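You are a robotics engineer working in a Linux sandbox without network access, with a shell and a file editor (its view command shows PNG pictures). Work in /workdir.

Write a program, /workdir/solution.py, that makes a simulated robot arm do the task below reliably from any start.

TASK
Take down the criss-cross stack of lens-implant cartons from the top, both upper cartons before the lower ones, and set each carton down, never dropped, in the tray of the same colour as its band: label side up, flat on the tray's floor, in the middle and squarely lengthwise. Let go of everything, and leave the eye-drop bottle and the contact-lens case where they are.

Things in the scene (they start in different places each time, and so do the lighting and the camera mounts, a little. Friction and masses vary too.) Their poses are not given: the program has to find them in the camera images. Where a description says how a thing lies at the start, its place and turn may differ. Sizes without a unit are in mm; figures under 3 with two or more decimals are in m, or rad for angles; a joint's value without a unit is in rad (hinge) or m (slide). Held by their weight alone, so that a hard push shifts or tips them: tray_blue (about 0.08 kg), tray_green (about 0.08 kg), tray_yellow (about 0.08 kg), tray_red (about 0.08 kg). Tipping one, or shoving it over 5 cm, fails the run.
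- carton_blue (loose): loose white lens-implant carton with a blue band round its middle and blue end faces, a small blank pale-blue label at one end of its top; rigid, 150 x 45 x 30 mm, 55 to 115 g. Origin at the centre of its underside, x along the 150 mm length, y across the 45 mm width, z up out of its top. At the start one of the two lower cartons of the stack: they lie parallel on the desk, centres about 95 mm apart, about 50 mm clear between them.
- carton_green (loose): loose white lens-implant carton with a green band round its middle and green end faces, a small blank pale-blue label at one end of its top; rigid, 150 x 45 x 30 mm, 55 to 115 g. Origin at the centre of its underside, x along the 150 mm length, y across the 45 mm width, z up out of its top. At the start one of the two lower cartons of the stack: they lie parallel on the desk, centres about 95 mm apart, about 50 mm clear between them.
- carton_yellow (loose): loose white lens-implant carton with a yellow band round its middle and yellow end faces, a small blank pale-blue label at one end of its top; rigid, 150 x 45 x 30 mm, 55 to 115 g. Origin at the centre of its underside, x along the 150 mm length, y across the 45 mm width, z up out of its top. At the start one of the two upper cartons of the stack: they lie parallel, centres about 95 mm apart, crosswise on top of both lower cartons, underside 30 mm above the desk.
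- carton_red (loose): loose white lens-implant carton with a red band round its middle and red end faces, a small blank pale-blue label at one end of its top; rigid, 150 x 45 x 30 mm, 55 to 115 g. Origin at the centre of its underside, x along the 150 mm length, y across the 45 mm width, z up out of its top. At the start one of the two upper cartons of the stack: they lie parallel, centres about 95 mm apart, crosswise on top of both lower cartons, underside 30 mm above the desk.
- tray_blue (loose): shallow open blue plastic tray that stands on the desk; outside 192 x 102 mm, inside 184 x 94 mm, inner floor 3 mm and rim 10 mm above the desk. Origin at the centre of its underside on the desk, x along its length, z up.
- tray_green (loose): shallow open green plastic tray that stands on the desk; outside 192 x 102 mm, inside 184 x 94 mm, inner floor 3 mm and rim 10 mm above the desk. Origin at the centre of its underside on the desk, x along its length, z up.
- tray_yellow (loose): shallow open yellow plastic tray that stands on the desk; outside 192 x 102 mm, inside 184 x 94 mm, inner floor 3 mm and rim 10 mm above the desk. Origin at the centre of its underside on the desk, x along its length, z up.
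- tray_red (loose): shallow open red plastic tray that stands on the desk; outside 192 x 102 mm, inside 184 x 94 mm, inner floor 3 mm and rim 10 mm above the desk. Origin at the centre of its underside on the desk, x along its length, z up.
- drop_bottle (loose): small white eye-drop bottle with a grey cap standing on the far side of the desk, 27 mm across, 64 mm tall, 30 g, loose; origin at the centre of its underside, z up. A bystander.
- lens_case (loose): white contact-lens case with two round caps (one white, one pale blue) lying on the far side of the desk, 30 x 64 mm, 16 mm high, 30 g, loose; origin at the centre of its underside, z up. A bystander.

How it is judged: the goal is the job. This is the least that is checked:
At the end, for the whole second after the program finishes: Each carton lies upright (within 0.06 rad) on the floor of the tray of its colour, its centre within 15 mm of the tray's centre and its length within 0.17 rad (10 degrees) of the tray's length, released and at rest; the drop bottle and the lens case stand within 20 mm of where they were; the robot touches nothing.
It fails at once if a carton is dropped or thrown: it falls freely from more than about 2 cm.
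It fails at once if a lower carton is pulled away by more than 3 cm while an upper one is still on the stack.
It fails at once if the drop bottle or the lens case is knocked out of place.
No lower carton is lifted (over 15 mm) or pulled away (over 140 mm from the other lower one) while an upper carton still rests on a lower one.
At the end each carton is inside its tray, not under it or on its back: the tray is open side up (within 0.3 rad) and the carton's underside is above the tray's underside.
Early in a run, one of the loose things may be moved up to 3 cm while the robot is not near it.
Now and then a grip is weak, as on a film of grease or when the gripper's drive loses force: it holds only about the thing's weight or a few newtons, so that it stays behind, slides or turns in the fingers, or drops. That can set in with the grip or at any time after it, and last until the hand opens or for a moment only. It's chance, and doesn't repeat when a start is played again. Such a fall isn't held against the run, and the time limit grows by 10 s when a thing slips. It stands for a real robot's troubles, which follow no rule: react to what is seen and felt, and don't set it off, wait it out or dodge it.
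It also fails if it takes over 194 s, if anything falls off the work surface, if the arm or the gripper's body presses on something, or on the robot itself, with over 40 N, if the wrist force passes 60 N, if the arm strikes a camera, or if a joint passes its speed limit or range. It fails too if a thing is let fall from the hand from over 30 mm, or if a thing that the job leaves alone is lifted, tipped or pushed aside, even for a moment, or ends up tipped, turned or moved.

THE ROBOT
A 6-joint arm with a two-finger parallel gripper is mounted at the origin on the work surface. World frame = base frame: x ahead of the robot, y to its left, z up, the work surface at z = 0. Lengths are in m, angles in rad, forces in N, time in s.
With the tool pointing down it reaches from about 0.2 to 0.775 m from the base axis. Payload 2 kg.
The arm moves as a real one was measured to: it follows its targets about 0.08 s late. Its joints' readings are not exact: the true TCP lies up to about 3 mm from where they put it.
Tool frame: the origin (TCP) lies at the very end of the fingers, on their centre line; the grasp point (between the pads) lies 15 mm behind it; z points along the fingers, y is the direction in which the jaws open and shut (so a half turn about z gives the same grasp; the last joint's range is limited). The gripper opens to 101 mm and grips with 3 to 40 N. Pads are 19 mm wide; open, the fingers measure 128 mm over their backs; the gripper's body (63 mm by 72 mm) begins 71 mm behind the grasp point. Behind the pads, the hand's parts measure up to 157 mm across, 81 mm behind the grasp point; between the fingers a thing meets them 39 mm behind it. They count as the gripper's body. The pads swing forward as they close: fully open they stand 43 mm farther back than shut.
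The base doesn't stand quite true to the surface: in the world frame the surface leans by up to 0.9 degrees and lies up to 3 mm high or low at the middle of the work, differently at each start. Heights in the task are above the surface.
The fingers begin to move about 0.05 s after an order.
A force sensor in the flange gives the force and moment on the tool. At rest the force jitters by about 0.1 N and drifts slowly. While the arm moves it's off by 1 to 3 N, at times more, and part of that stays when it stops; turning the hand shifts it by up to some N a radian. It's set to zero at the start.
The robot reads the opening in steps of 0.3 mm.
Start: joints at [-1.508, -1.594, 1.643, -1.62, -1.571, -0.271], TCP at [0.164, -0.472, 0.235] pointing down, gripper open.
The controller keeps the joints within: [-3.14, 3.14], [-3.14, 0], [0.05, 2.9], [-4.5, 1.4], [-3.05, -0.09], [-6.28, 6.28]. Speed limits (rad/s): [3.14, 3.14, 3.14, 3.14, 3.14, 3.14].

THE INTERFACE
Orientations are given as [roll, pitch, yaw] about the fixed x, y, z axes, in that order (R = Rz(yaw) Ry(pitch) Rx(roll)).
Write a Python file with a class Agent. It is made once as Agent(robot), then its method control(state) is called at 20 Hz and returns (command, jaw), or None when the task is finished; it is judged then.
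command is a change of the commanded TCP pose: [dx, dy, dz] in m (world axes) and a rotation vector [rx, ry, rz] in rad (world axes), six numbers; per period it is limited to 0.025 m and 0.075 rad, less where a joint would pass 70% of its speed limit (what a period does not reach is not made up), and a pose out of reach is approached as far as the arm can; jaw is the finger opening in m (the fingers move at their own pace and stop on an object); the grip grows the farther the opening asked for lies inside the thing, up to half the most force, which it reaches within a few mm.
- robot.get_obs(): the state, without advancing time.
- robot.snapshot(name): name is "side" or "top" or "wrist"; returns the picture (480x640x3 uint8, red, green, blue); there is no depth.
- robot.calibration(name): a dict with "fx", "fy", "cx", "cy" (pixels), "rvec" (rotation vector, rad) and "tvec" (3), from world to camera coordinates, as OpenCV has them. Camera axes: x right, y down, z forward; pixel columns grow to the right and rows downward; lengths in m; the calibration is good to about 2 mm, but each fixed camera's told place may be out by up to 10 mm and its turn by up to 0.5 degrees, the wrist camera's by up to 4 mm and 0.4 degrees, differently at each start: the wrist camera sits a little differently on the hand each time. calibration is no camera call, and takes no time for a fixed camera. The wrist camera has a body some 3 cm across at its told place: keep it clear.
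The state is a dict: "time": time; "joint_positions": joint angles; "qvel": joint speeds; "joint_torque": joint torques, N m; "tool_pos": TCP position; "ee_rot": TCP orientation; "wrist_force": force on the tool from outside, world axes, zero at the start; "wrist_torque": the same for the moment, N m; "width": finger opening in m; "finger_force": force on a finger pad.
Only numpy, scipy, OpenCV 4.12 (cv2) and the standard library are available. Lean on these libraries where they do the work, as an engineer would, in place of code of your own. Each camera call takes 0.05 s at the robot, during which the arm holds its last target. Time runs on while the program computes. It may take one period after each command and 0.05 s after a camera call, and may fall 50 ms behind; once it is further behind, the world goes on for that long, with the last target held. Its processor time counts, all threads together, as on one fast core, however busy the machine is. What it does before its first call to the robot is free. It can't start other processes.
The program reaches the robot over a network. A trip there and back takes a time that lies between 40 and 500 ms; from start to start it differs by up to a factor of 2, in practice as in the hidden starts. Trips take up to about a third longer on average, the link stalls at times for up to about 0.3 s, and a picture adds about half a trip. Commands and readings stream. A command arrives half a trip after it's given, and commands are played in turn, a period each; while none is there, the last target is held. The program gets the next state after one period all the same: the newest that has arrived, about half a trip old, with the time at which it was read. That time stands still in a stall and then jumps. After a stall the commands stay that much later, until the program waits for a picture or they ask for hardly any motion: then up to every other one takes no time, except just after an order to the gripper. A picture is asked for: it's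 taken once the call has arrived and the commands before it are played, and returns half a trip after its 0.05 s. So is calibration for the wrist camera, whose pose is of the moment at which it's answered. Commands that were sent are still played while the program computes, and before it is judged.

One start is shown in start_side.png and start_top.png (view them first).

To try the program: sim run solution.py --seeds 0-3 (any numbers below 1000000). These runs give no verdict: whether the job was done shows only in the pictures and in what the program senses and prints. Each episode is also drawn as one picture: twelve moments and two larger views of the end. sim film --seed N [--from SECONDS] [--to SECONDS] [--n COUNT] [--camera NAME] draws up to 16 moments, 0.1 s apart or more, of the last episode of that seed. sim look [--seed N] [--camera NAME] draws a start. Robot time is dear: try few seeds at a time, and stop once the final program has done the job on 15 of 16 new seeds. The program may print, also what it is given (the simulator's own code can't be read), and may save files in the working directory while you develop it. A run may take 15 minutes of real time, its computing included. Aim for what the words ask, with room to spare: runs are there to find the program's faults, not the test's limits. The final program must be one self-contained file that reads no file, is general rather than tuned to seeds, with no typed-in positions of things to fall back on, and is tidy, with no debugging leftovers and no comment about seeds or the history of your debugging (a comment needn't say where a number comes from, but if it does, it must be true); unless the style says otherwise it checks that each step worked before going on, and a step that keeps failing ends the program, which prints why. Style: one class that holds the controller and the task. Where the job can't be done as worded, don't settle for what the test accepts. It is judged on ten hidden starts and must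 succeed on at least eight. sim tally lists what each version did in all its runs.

View /workdir/start_side.png

View /workdir/start_top.png

```bash
cd /workdir; ls -la; sim --help; sim run --help; sim look --help; nproc; python3 -c "import cv2,scipy;print(cv2.__version__,scipy.__version__)"
```

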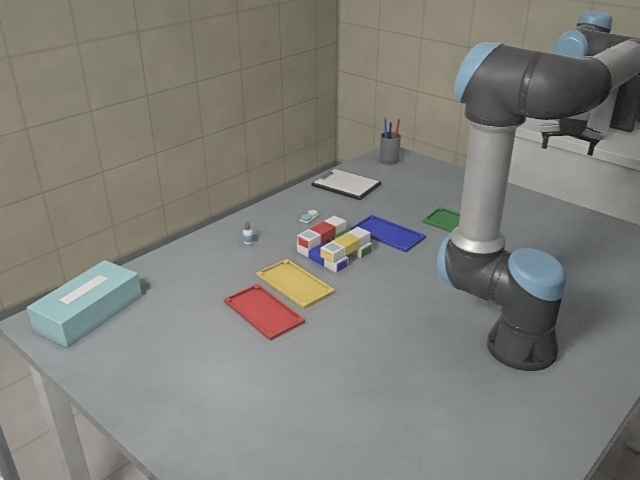

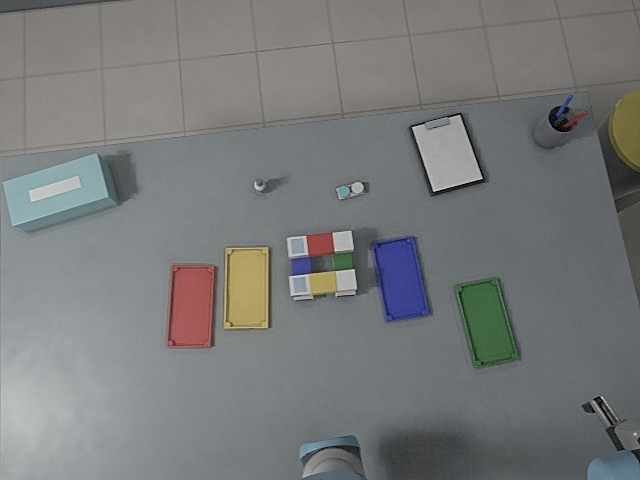

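```text
total 752
drwxr-xr-x  3 agent agent   4096 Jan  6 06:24 .
drwxr-xr-x 23 root  root    4096 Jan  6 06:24 ..
drwxr-xr-x  2 agent agent   4096 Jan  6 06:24 pics
-rw-r--r--  1 agent agent 361785 Jan  1  1970 start_side.png
-rw-r--r--  1 agent agent 391715 Jan  1  1970 start_top.png
usage: sim [-h] {run,look,film,tally} ...

positional arguments:
  {run,look,film,tally}

options:
  -h, --help            show this help message and exit
usage: sim run [-h] [--seeds SEEDS] [--film] program

positional arguments:
  program

options:
  -h, --help     show this help message and exit
  --seeds SEEDS
  --film
usage: sim look [-h] [--seed SEED] [--camera CAMERA]

options:
  -h, --help       show this help message and exit
  --seed SEED
  --camera CAMERA
4
4.12.0 1.16.1
```

```bash
cd /workdir; for s in 1 2 3 4 5 6; do sim look --seed $s --camera top; done; sim look --seed 1 --camera wrist; sim look --seed 1 --camera side; ls pics; sim film --help; sim tally
```

```text
picture: /workdir/pics/look_1.png
picture: /workdir/pics/look_2.png
picture: /workdir/pics/look_3.png
picture: /workdir/pics/look_4.png
picture: /workdir/pics/look_5.png
picture: /workdir/pics/look_6.png
picture: /workdir/pics/look_7.png
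picture: /workdir/pics/look_8.png
look_1.png
look_2.png
look_3.png
look_4.png
look_5.png
look_6.png
look_7.png
look_8.png
usage: sim film [-h] [--seed SEED] [--from START] [--to STOP] [--n N]
                [--camera CAMERA]

options:
  -h, --help       show this help message and exit
  --seed SEED
  --from START
  --to STOP
  --n N
  --camera CAMERA
no runs yet
```

```bash
cd /workdir; python3 -c "
import cv2,numpy as np
I=[cv2.imread(f'pics/look_{i}.png') for i in range(1,9)]
print([i.shape for i in I])
cv2.imwrite('m.png',np.vstack([np.hstack(I[0:3]),np.hstack(I[3:6]),np.hstack(I[6:8]+[I[0]*0])]))"
```

View /workdir/m.png

```text
[(480, 640, 3), (480, 640, 3), (480, 640, 3), (480, 640, 3), (480, 640, 3), (480, 640, 3), (480, 640, 3), (480, 640, 3)]
```

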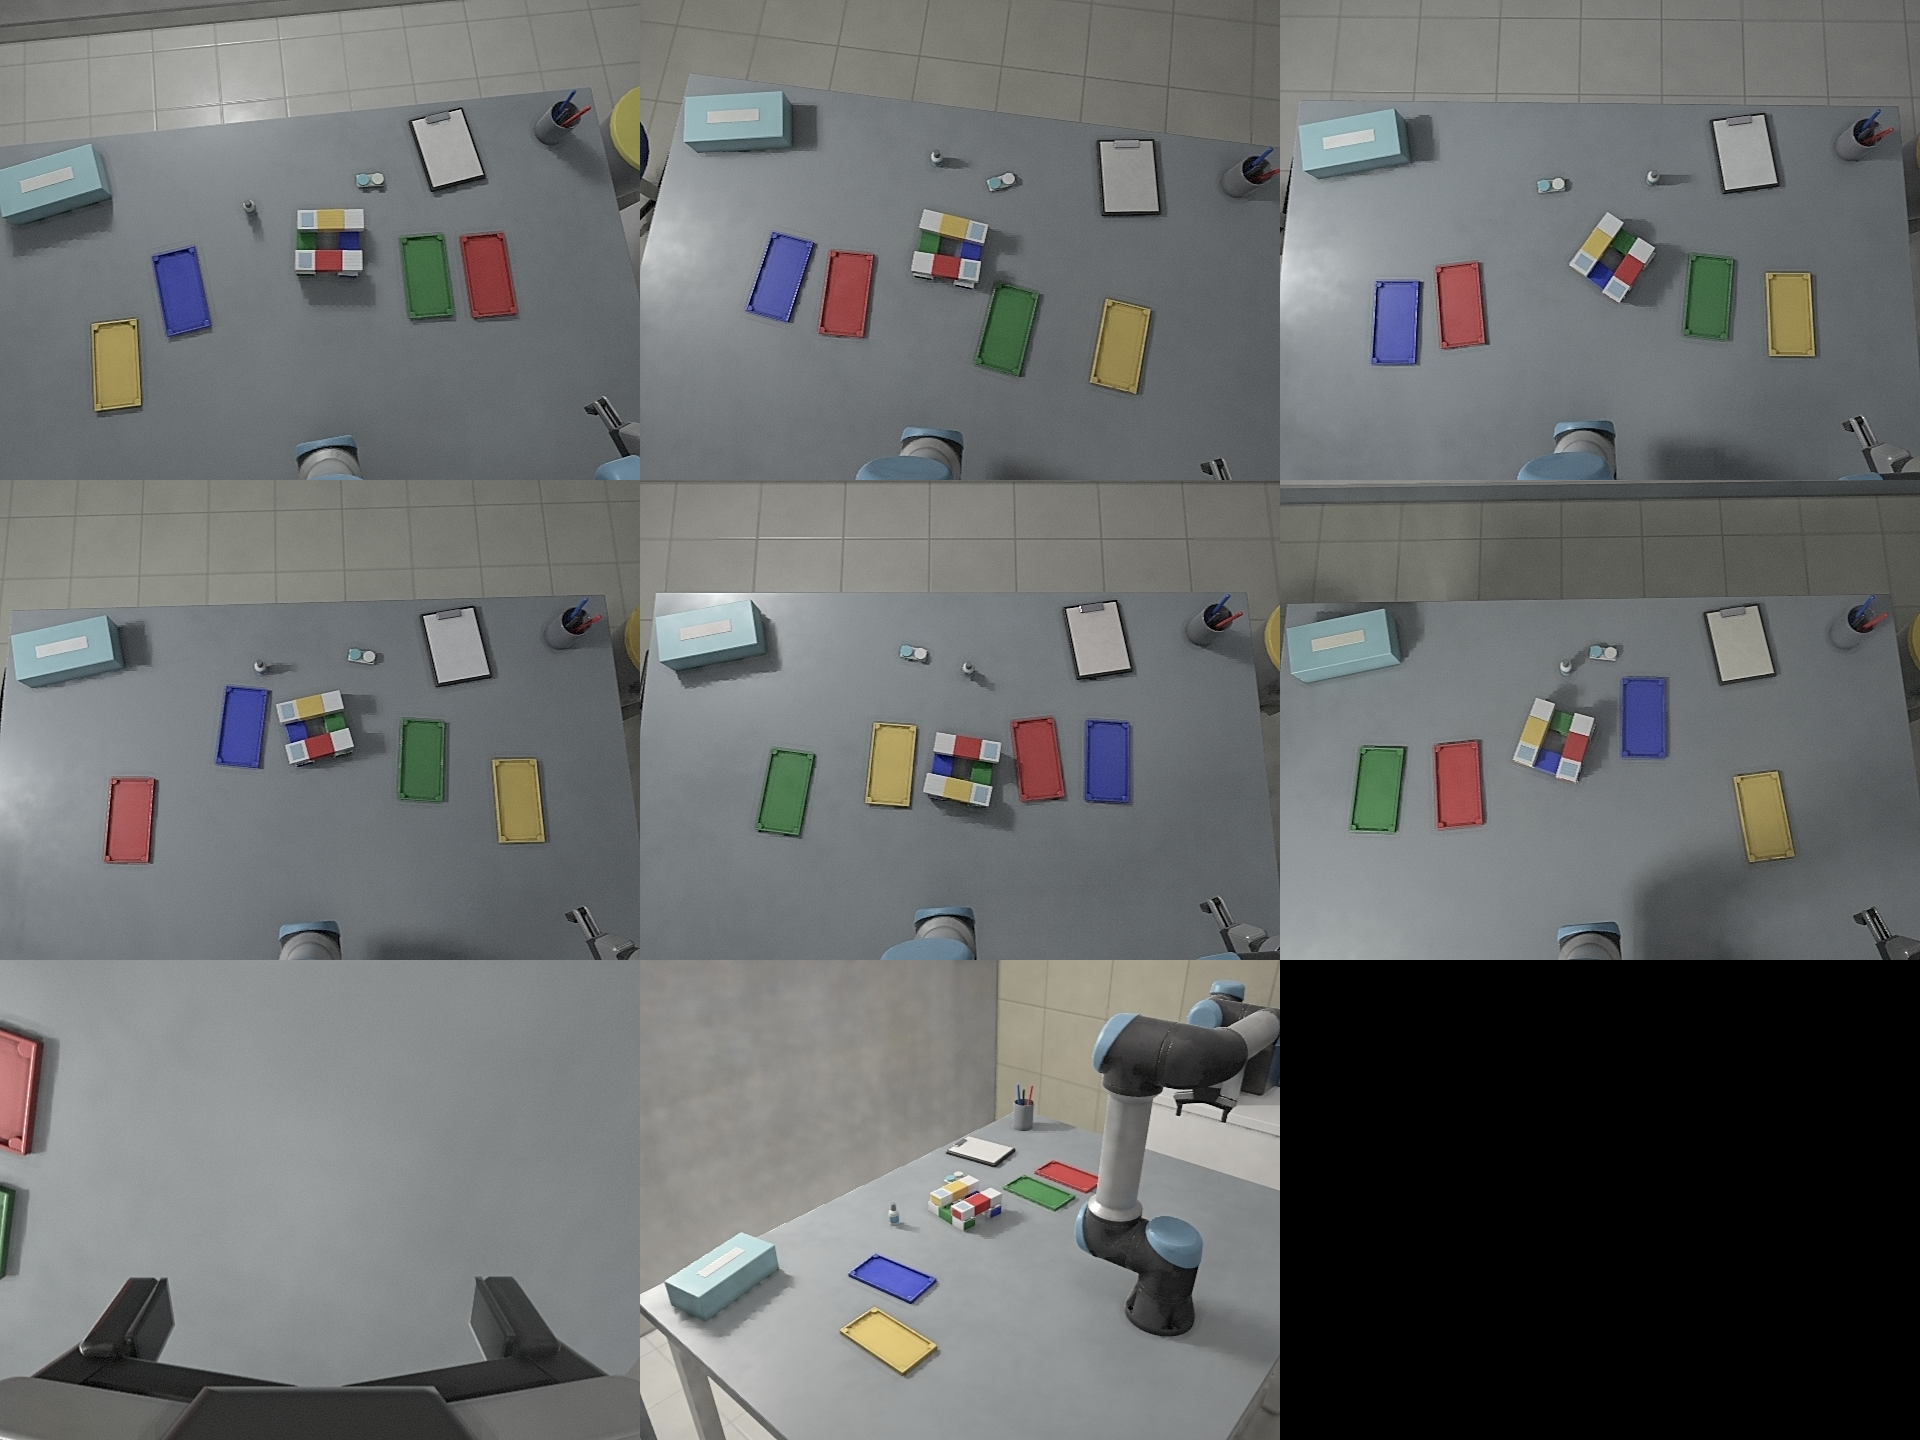

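```bash
cd /workdir; mkdir -p d; cat > probe.py <<'E'
import numpy as np, cv2, pickle
from scipy.spatial.transform import Rotation as Rot
np.set_printoptions(precision=4,suppress=True,linewidth=200)
class Agent:
    def __init__(s,r):
        s.r=r; s.s=r.get_obs(); print(s.s)
        s.p=np.array(s.s['tool_pos']); s.R=Rot.from_euler('xyz',s.s['ee_rot']); s.jaw=.101; s.g=s.run(); s.n=0
    def control(s,st):
        s.s=st; return next(s.g,None)
    def hold(s,n):
        for i in range(n): yield np.zeros(6),s.jaw
    def move(s,p,yaw,v=.25):
        R=Rot.from_euler('xyz',[np.pi,0,yaw]); d=np.array(p)-s.p; w=(R*s.R.inv()).as_rotvec()
        n=int(max(np.linalg.norm(d)/v,np.linalg.norm(w)/1.0,.3)*1.57*20)
        u=(1-np.cos(np.linspace(0,np.pi,n+1)))/2
        for k in np.diff(u): yield np.r_[d*k,w*k],s.jaw
        s.p=np.array(p,float); s.R=R
    def snap(s,name,tag):
        t=s.s['time']; im=s.r.snapshot(name); c=s.r.calibration(name); st=s.r.get_obs()
        pickle.dump((im,c,st),open(f'd/p_{tag}.pk','wb')); cv2.imwrite(f'd/p_{tag}.png',im[...,::-1])
        Rc=Rot.from_rotvec(np.ravel(c['rvec'])).inv(); C=-Rc.apply(np.ravel(c['tvec'])); Rt=Rot.from_euler('xyz',st['ee_rot'])
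        print(tag,t,st['time'],'C',C,'cmd',s.p,'tcp',np.array(st['tool_pos']),'q',np.array(st['joint_positions']),'w',st['width'])
        if name=='wrist': print('   handeye',Rt.inv().apply(C-st['tool_pos']),(Rt.inv()*Rc).as_rotvec())
        if tag in('top','side','w0'): print(c, (Rt.inv()*Rc).as_matrix())
    def run(s):
        s.snap('top','top'); s.snap('side','side'); s.snap('wrist','w0')
        y0=s.s['ee_rot'][2]
        yield from s.move([.40,-.25,.2],y0); yield from s.hold(10); s.snap('wrist','w1')
        yield from s.move([.50,0,.2],y0+1.2); yield from s.hold(10); s.snap('wrist','w2'); s.snap('top','top2')
        yield from s.move([.50,0,.13],y0+1.2); yield from s.hold(10); s.snap('wrist','w3')
        yield from s.move([.50,0,.16],y0+2.7); yield from s.hold(10); s.snap('wrist','w4')
        yield from s.move([.33,0,.06],y0+1.2)
        for jaw,z in ((0,.012),(.045,.008),(.07,0.0)):
            s.jaw=jaw
            for i in range(40):
                yield from s.hold(1)
                if i%3==0 and jaw==0: print(s.s['time'],s.s['width'],s.s['finger_force'])
            s.snap('wrist',f'j{int(jaw*1000)}')
            yield from s.move([.33,0,z],y0+1.2); yield from s.hold(15)
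            f0=np.array(s.s['wrist_force']); hit=0
            for i in range(160):
                dz=0 if hit else -.0002
                s.p[2]+=dz; yield np.r_[0,0,dz,0,0,0],s.jaw
                f=np.array(s.s['wrist_force'])-f0
                if f[2]>1 or i%10==0: print(jaw,round(s.s['time'],2),s.p[2].round(4),np.array(s.s['tool_pos']),f,s.s['width'])
                if f[2]>2.5 or hit: hit+=1
                if hit>12: break
            yield from s.move([.33,0,.04],y0+1.2)
E
time sim run probe.py --seeds 3
```

```text
seed 3: stopped at 24.08 s: the force at the wrist passed 60 N (24.08 s)
  peaks (forces smoothed over 0.04 s; joint_speed as a share of its limit): {'wrist_N': 61.1, 'joint_speed': 0.32}
  printed:
    {'time': 0.0, 'joint_positions': array([-1.5083, -1.5939,  1.6434, -1.6203, -1.5708, -0.2713]), 'qvel': array([-0.0008,  0.0008,  0.0001,  0.0008, -0.0003, -0.0007]), 'joint_torque': array([ -0.3757, -21.5621, -22.5176,  -2.3991,  -0.0076,  -0.0062]), 'tool_pos': array([ 0.1638, -0.4724,  0.235 ]), 'ee_rot': array([ 3.1416, -0.    , -1.237 ]), 'wrist_force': array([0., 0., 0.]), 'wrist_torque': array([-0.0104,  0.0016,  0.0079]), 'finger_force': 0.0, 'width': 0.10082}
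    top 0.0 0.275 C [ 0.3427 -0.025   1.3001] cmd [ 0.1638 -0.4724  0.235 ] tcp [ 0.1638 -0.4724  0.235 ] q [-1.5083 -1.5939  1.6434 -1.6203 -1.5708 -0.2713] w 0.10082
    {'fx': 552.8862329034586, 'fy': 552.8862329034586, 'cx': 318.1115574933742, 'cy': 247.47232576839815, 'rvec': array([ 2.1391, -2.1083,  0.1866]), 'tvec': array([-0.024 ,  0.5711,  1.2172])} [[ 0.9496 -0.3091  0.0521]
     [ 0.3135  0.9338 -0.1727]
     [ 0.0047  0.1803  0.9836]]
    side 0.0 0.675 C [-0.412   1.1241  0.9286] cmd [ 0.1638 -0.4724  0.235 ] tcp [ 0.1638 -0.4724  0.235 ] q [-1.5083 -1.5939  1.6434 -1.6203 -1.5708 -0.2713] w 0.10082
    {'fx': 639.1890316933761, 'fy': 639.1890316933761, 'cx': 323.8422919268654, 'cy': 241.54682032772064, 'rvec': array([ 0.8823, -2.2944,  1.3086]), 'tvec': array([0.4464, 0.2338, 1.4289])} [[ 0.3895 -0.4689  0.7927]
     [ 0.921   0.1988 -0.3349]
     [-0.0006  0.8606  0.5093]]
    w0 0.0 1.3 C [ 0.1941 -0.5562  0.4085] cmd [ 0.1638 -0.4724  0.235 ] tcp [ 0.1638 -0.4724  0.235 ] q [-1.5083 -1.5939  1.6434 -1.6203 -1.5708 -0.2713] w 0.10082
       handeye [ 0.0891 -0.0012 -0.1735] [-0.3182 -0.3177  1.5481]
    {'fx': 459.10812422427233, 'fy': 459.10812422427233, 'cx': 326.2829792572344, 'cy': 243.07957123130424, 'rvec': array([-0.4993,  2.9715,  0.6105]), 'tvec': array([0.0015, 0.3803, 0.6076])} [[-0.0007 -0.919  -0.3943]
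     [ 1.     -0.0008  0.0001]
     [-0.0004 -0.3943  0.919 ]]
    w1 3.7917 4.4167 C [ 0.4303 -0.3338  0.3735] cmd [ 0.4  -0.25  0.2 ] tcp [ 0.4  -0.25  0.2 ] q [-0.8466 -1.6559  1.7915 -1.7063 -1.5708  0.3904] w 0.10082
       handeye [ 0.0891 -0.0012 -0.1735] [-0.3182 -0.3178  1.5481]
    w2 6.7667 7.3917 C [ 0.5891 -0.0021  0.3735] cmd [0.5 0.  0.2] tcp [ 0.5 -0.   0.2] q [-0.2713 -1.5861  1.7254 -1.7102 -1.5708 -0.2343] w 0.10082
       handeye [ 0.0891 -0.0012 -0.1735] [-0.3182 -0.3178  1.5481]
    top2 6.7667 7.7833 C [ 0.3427 -0.025   1.3001] cmd [0.5 0.  0.2] tcp [ 0.5 -0.   0.2] q [-0.2713 -1.5861  1.7254 -1.7102 -1.5708 -0.2343] w 0.10082
    w3 8.7333 9.35 C [ 0.5891 -0.0021  0.3035] cmd [0.5  0.   0.13] tcp [ 0.5  -0.    0.13] q [-0.2713 -1.5473  1.8702 -1.8937 -1.5708 -0.2343] w 0.10082
       handeye [ 0.0891 -0.0012 -0.1735] [-0.3182 -0.3177  1.5481]
    w4 12.2083 12.825 C [0.5084 0.0887 0.3335] cmd [0.5  0.   0.16] tcp [ 0.5  -0.    0.16] q [-0.2713 -1.5678  1.8113 -1.8143 -1.5708 -1.7343] w 0.10082
       handeye [ 0.0891 -0.0012 -0.1735] [-0.3182 -0.3177  1.5481]
    15.225 0.10082 0.0
    15.375 0.10082 0.0
    15.5167 0.097128 0.0
    15.675 0.081792 0.0
    15.825 0.060208000000000005 0.0
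    15.9667 0.036636 0.0
    16.125 0.016472 0.0
    16.275 0.0 0.0
    16.4167 -0.0 0.0
    16.575 -0.0 0.0
    16.7167 -0.0 0.0
    16.875 -0.0 0.0
    17.0167 -0.0 0.0
    17.175 -0.0 0.0
    j0 17.175 17.8 C [ 0.4191 -0.0021  0.2335] cmd [0.33 0.   0.06] tcp [ 0.33 -0.    0.06] q [-0.4181 -1.9407  2.3773 -2.0074 -1.5708 -0.3811] w -0.0
       handeye [ 0.0891 -0.0012 -0.1735] [-0.3182 -0.3178  1.5481]
    0 19.04 0.0118 [0.33  0.    0.012] [-0.3129 -0.0689  0.0622] -0.0
    0 19.54 0.0098 [ 0.33  -0.     0.011] [-0.0533 -0.3561 -0.0321] -0.0
    0 20.05 0.0078 [ 0.33  -0.     0.009] [-0.2545  0.0029  0.4521] -0.0
    0 20.55 0.0058 [0.33  0.    0.007] [-0.4357 -0.3059  0.0772] -0.0
    0 21.04 0.0038 [0.33  0.    0.005] [-0.3032 -0.0076 -0.1013] -0.0
    0 21.54 0.0018 [0.33  0.    0.003] [-0.4814 -0.4942  0.0022] -0.0
    0 22.04 -0.0002 [ 0.33  -0.     0.001] [ 0.2347 -0.1775  0.0969] -0.0
    0 22.55 -0.0022 [ 0.33   0.    -0.001] [-0.0723 -0.5447  0.3149] -0.0
    0 23.05 -0.0042 [ 0.33   0.    -0.003] [ 0.1883 -0.4369  0.1501] -0.0
    0 23.54 -0.0062 [ 0.33   0.    -0.005] [ 0.0842 -0.1665 -0.2151] -0.0
    0 23.8 -0.0072 [ 0.33  -0.    -0.006] [-2.4234  0.7713  6.1833] 0.0
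    0 23.84 -0.0072 [ 0.33  -0.    -0.006] [-6.8781  2.2439 15.7301] 0.0
    0 23.9 -0.0072 [ 0.3301 -0.0001 -0.0061] [-11.6488   3.629   27.2337] 0.0
    0 23.94 -0.0072 [ 0.3301 -0.0001 -0.0062] [-15.4416   5.0352  35.45  ] 0.0
seed 3 drawn, picture: /workdir/pics/film_1_3.png
1 run

real	0m16.283s
user	0m0.027s
sys	0m0.008s
```

```bash
cd /workdir; python3 -c "
import cv2,numpy as np
I=[cv2.imread(f'd/p_{i}.png') for i in 'w1 w2 w3 w4 j0 top2'.split()]
cv2.imwrite('m.png',np.vstack([np.hstack(I[0:3]),np.hstack(I[3:6])]))
cv2.imwrite('m2.png',cv2.resize(I[2],None,fx=2,fy=2,interpolation=cv2.INTER_CUBIC))"
```

View /workdir/m.png

View /workdir/m2.png

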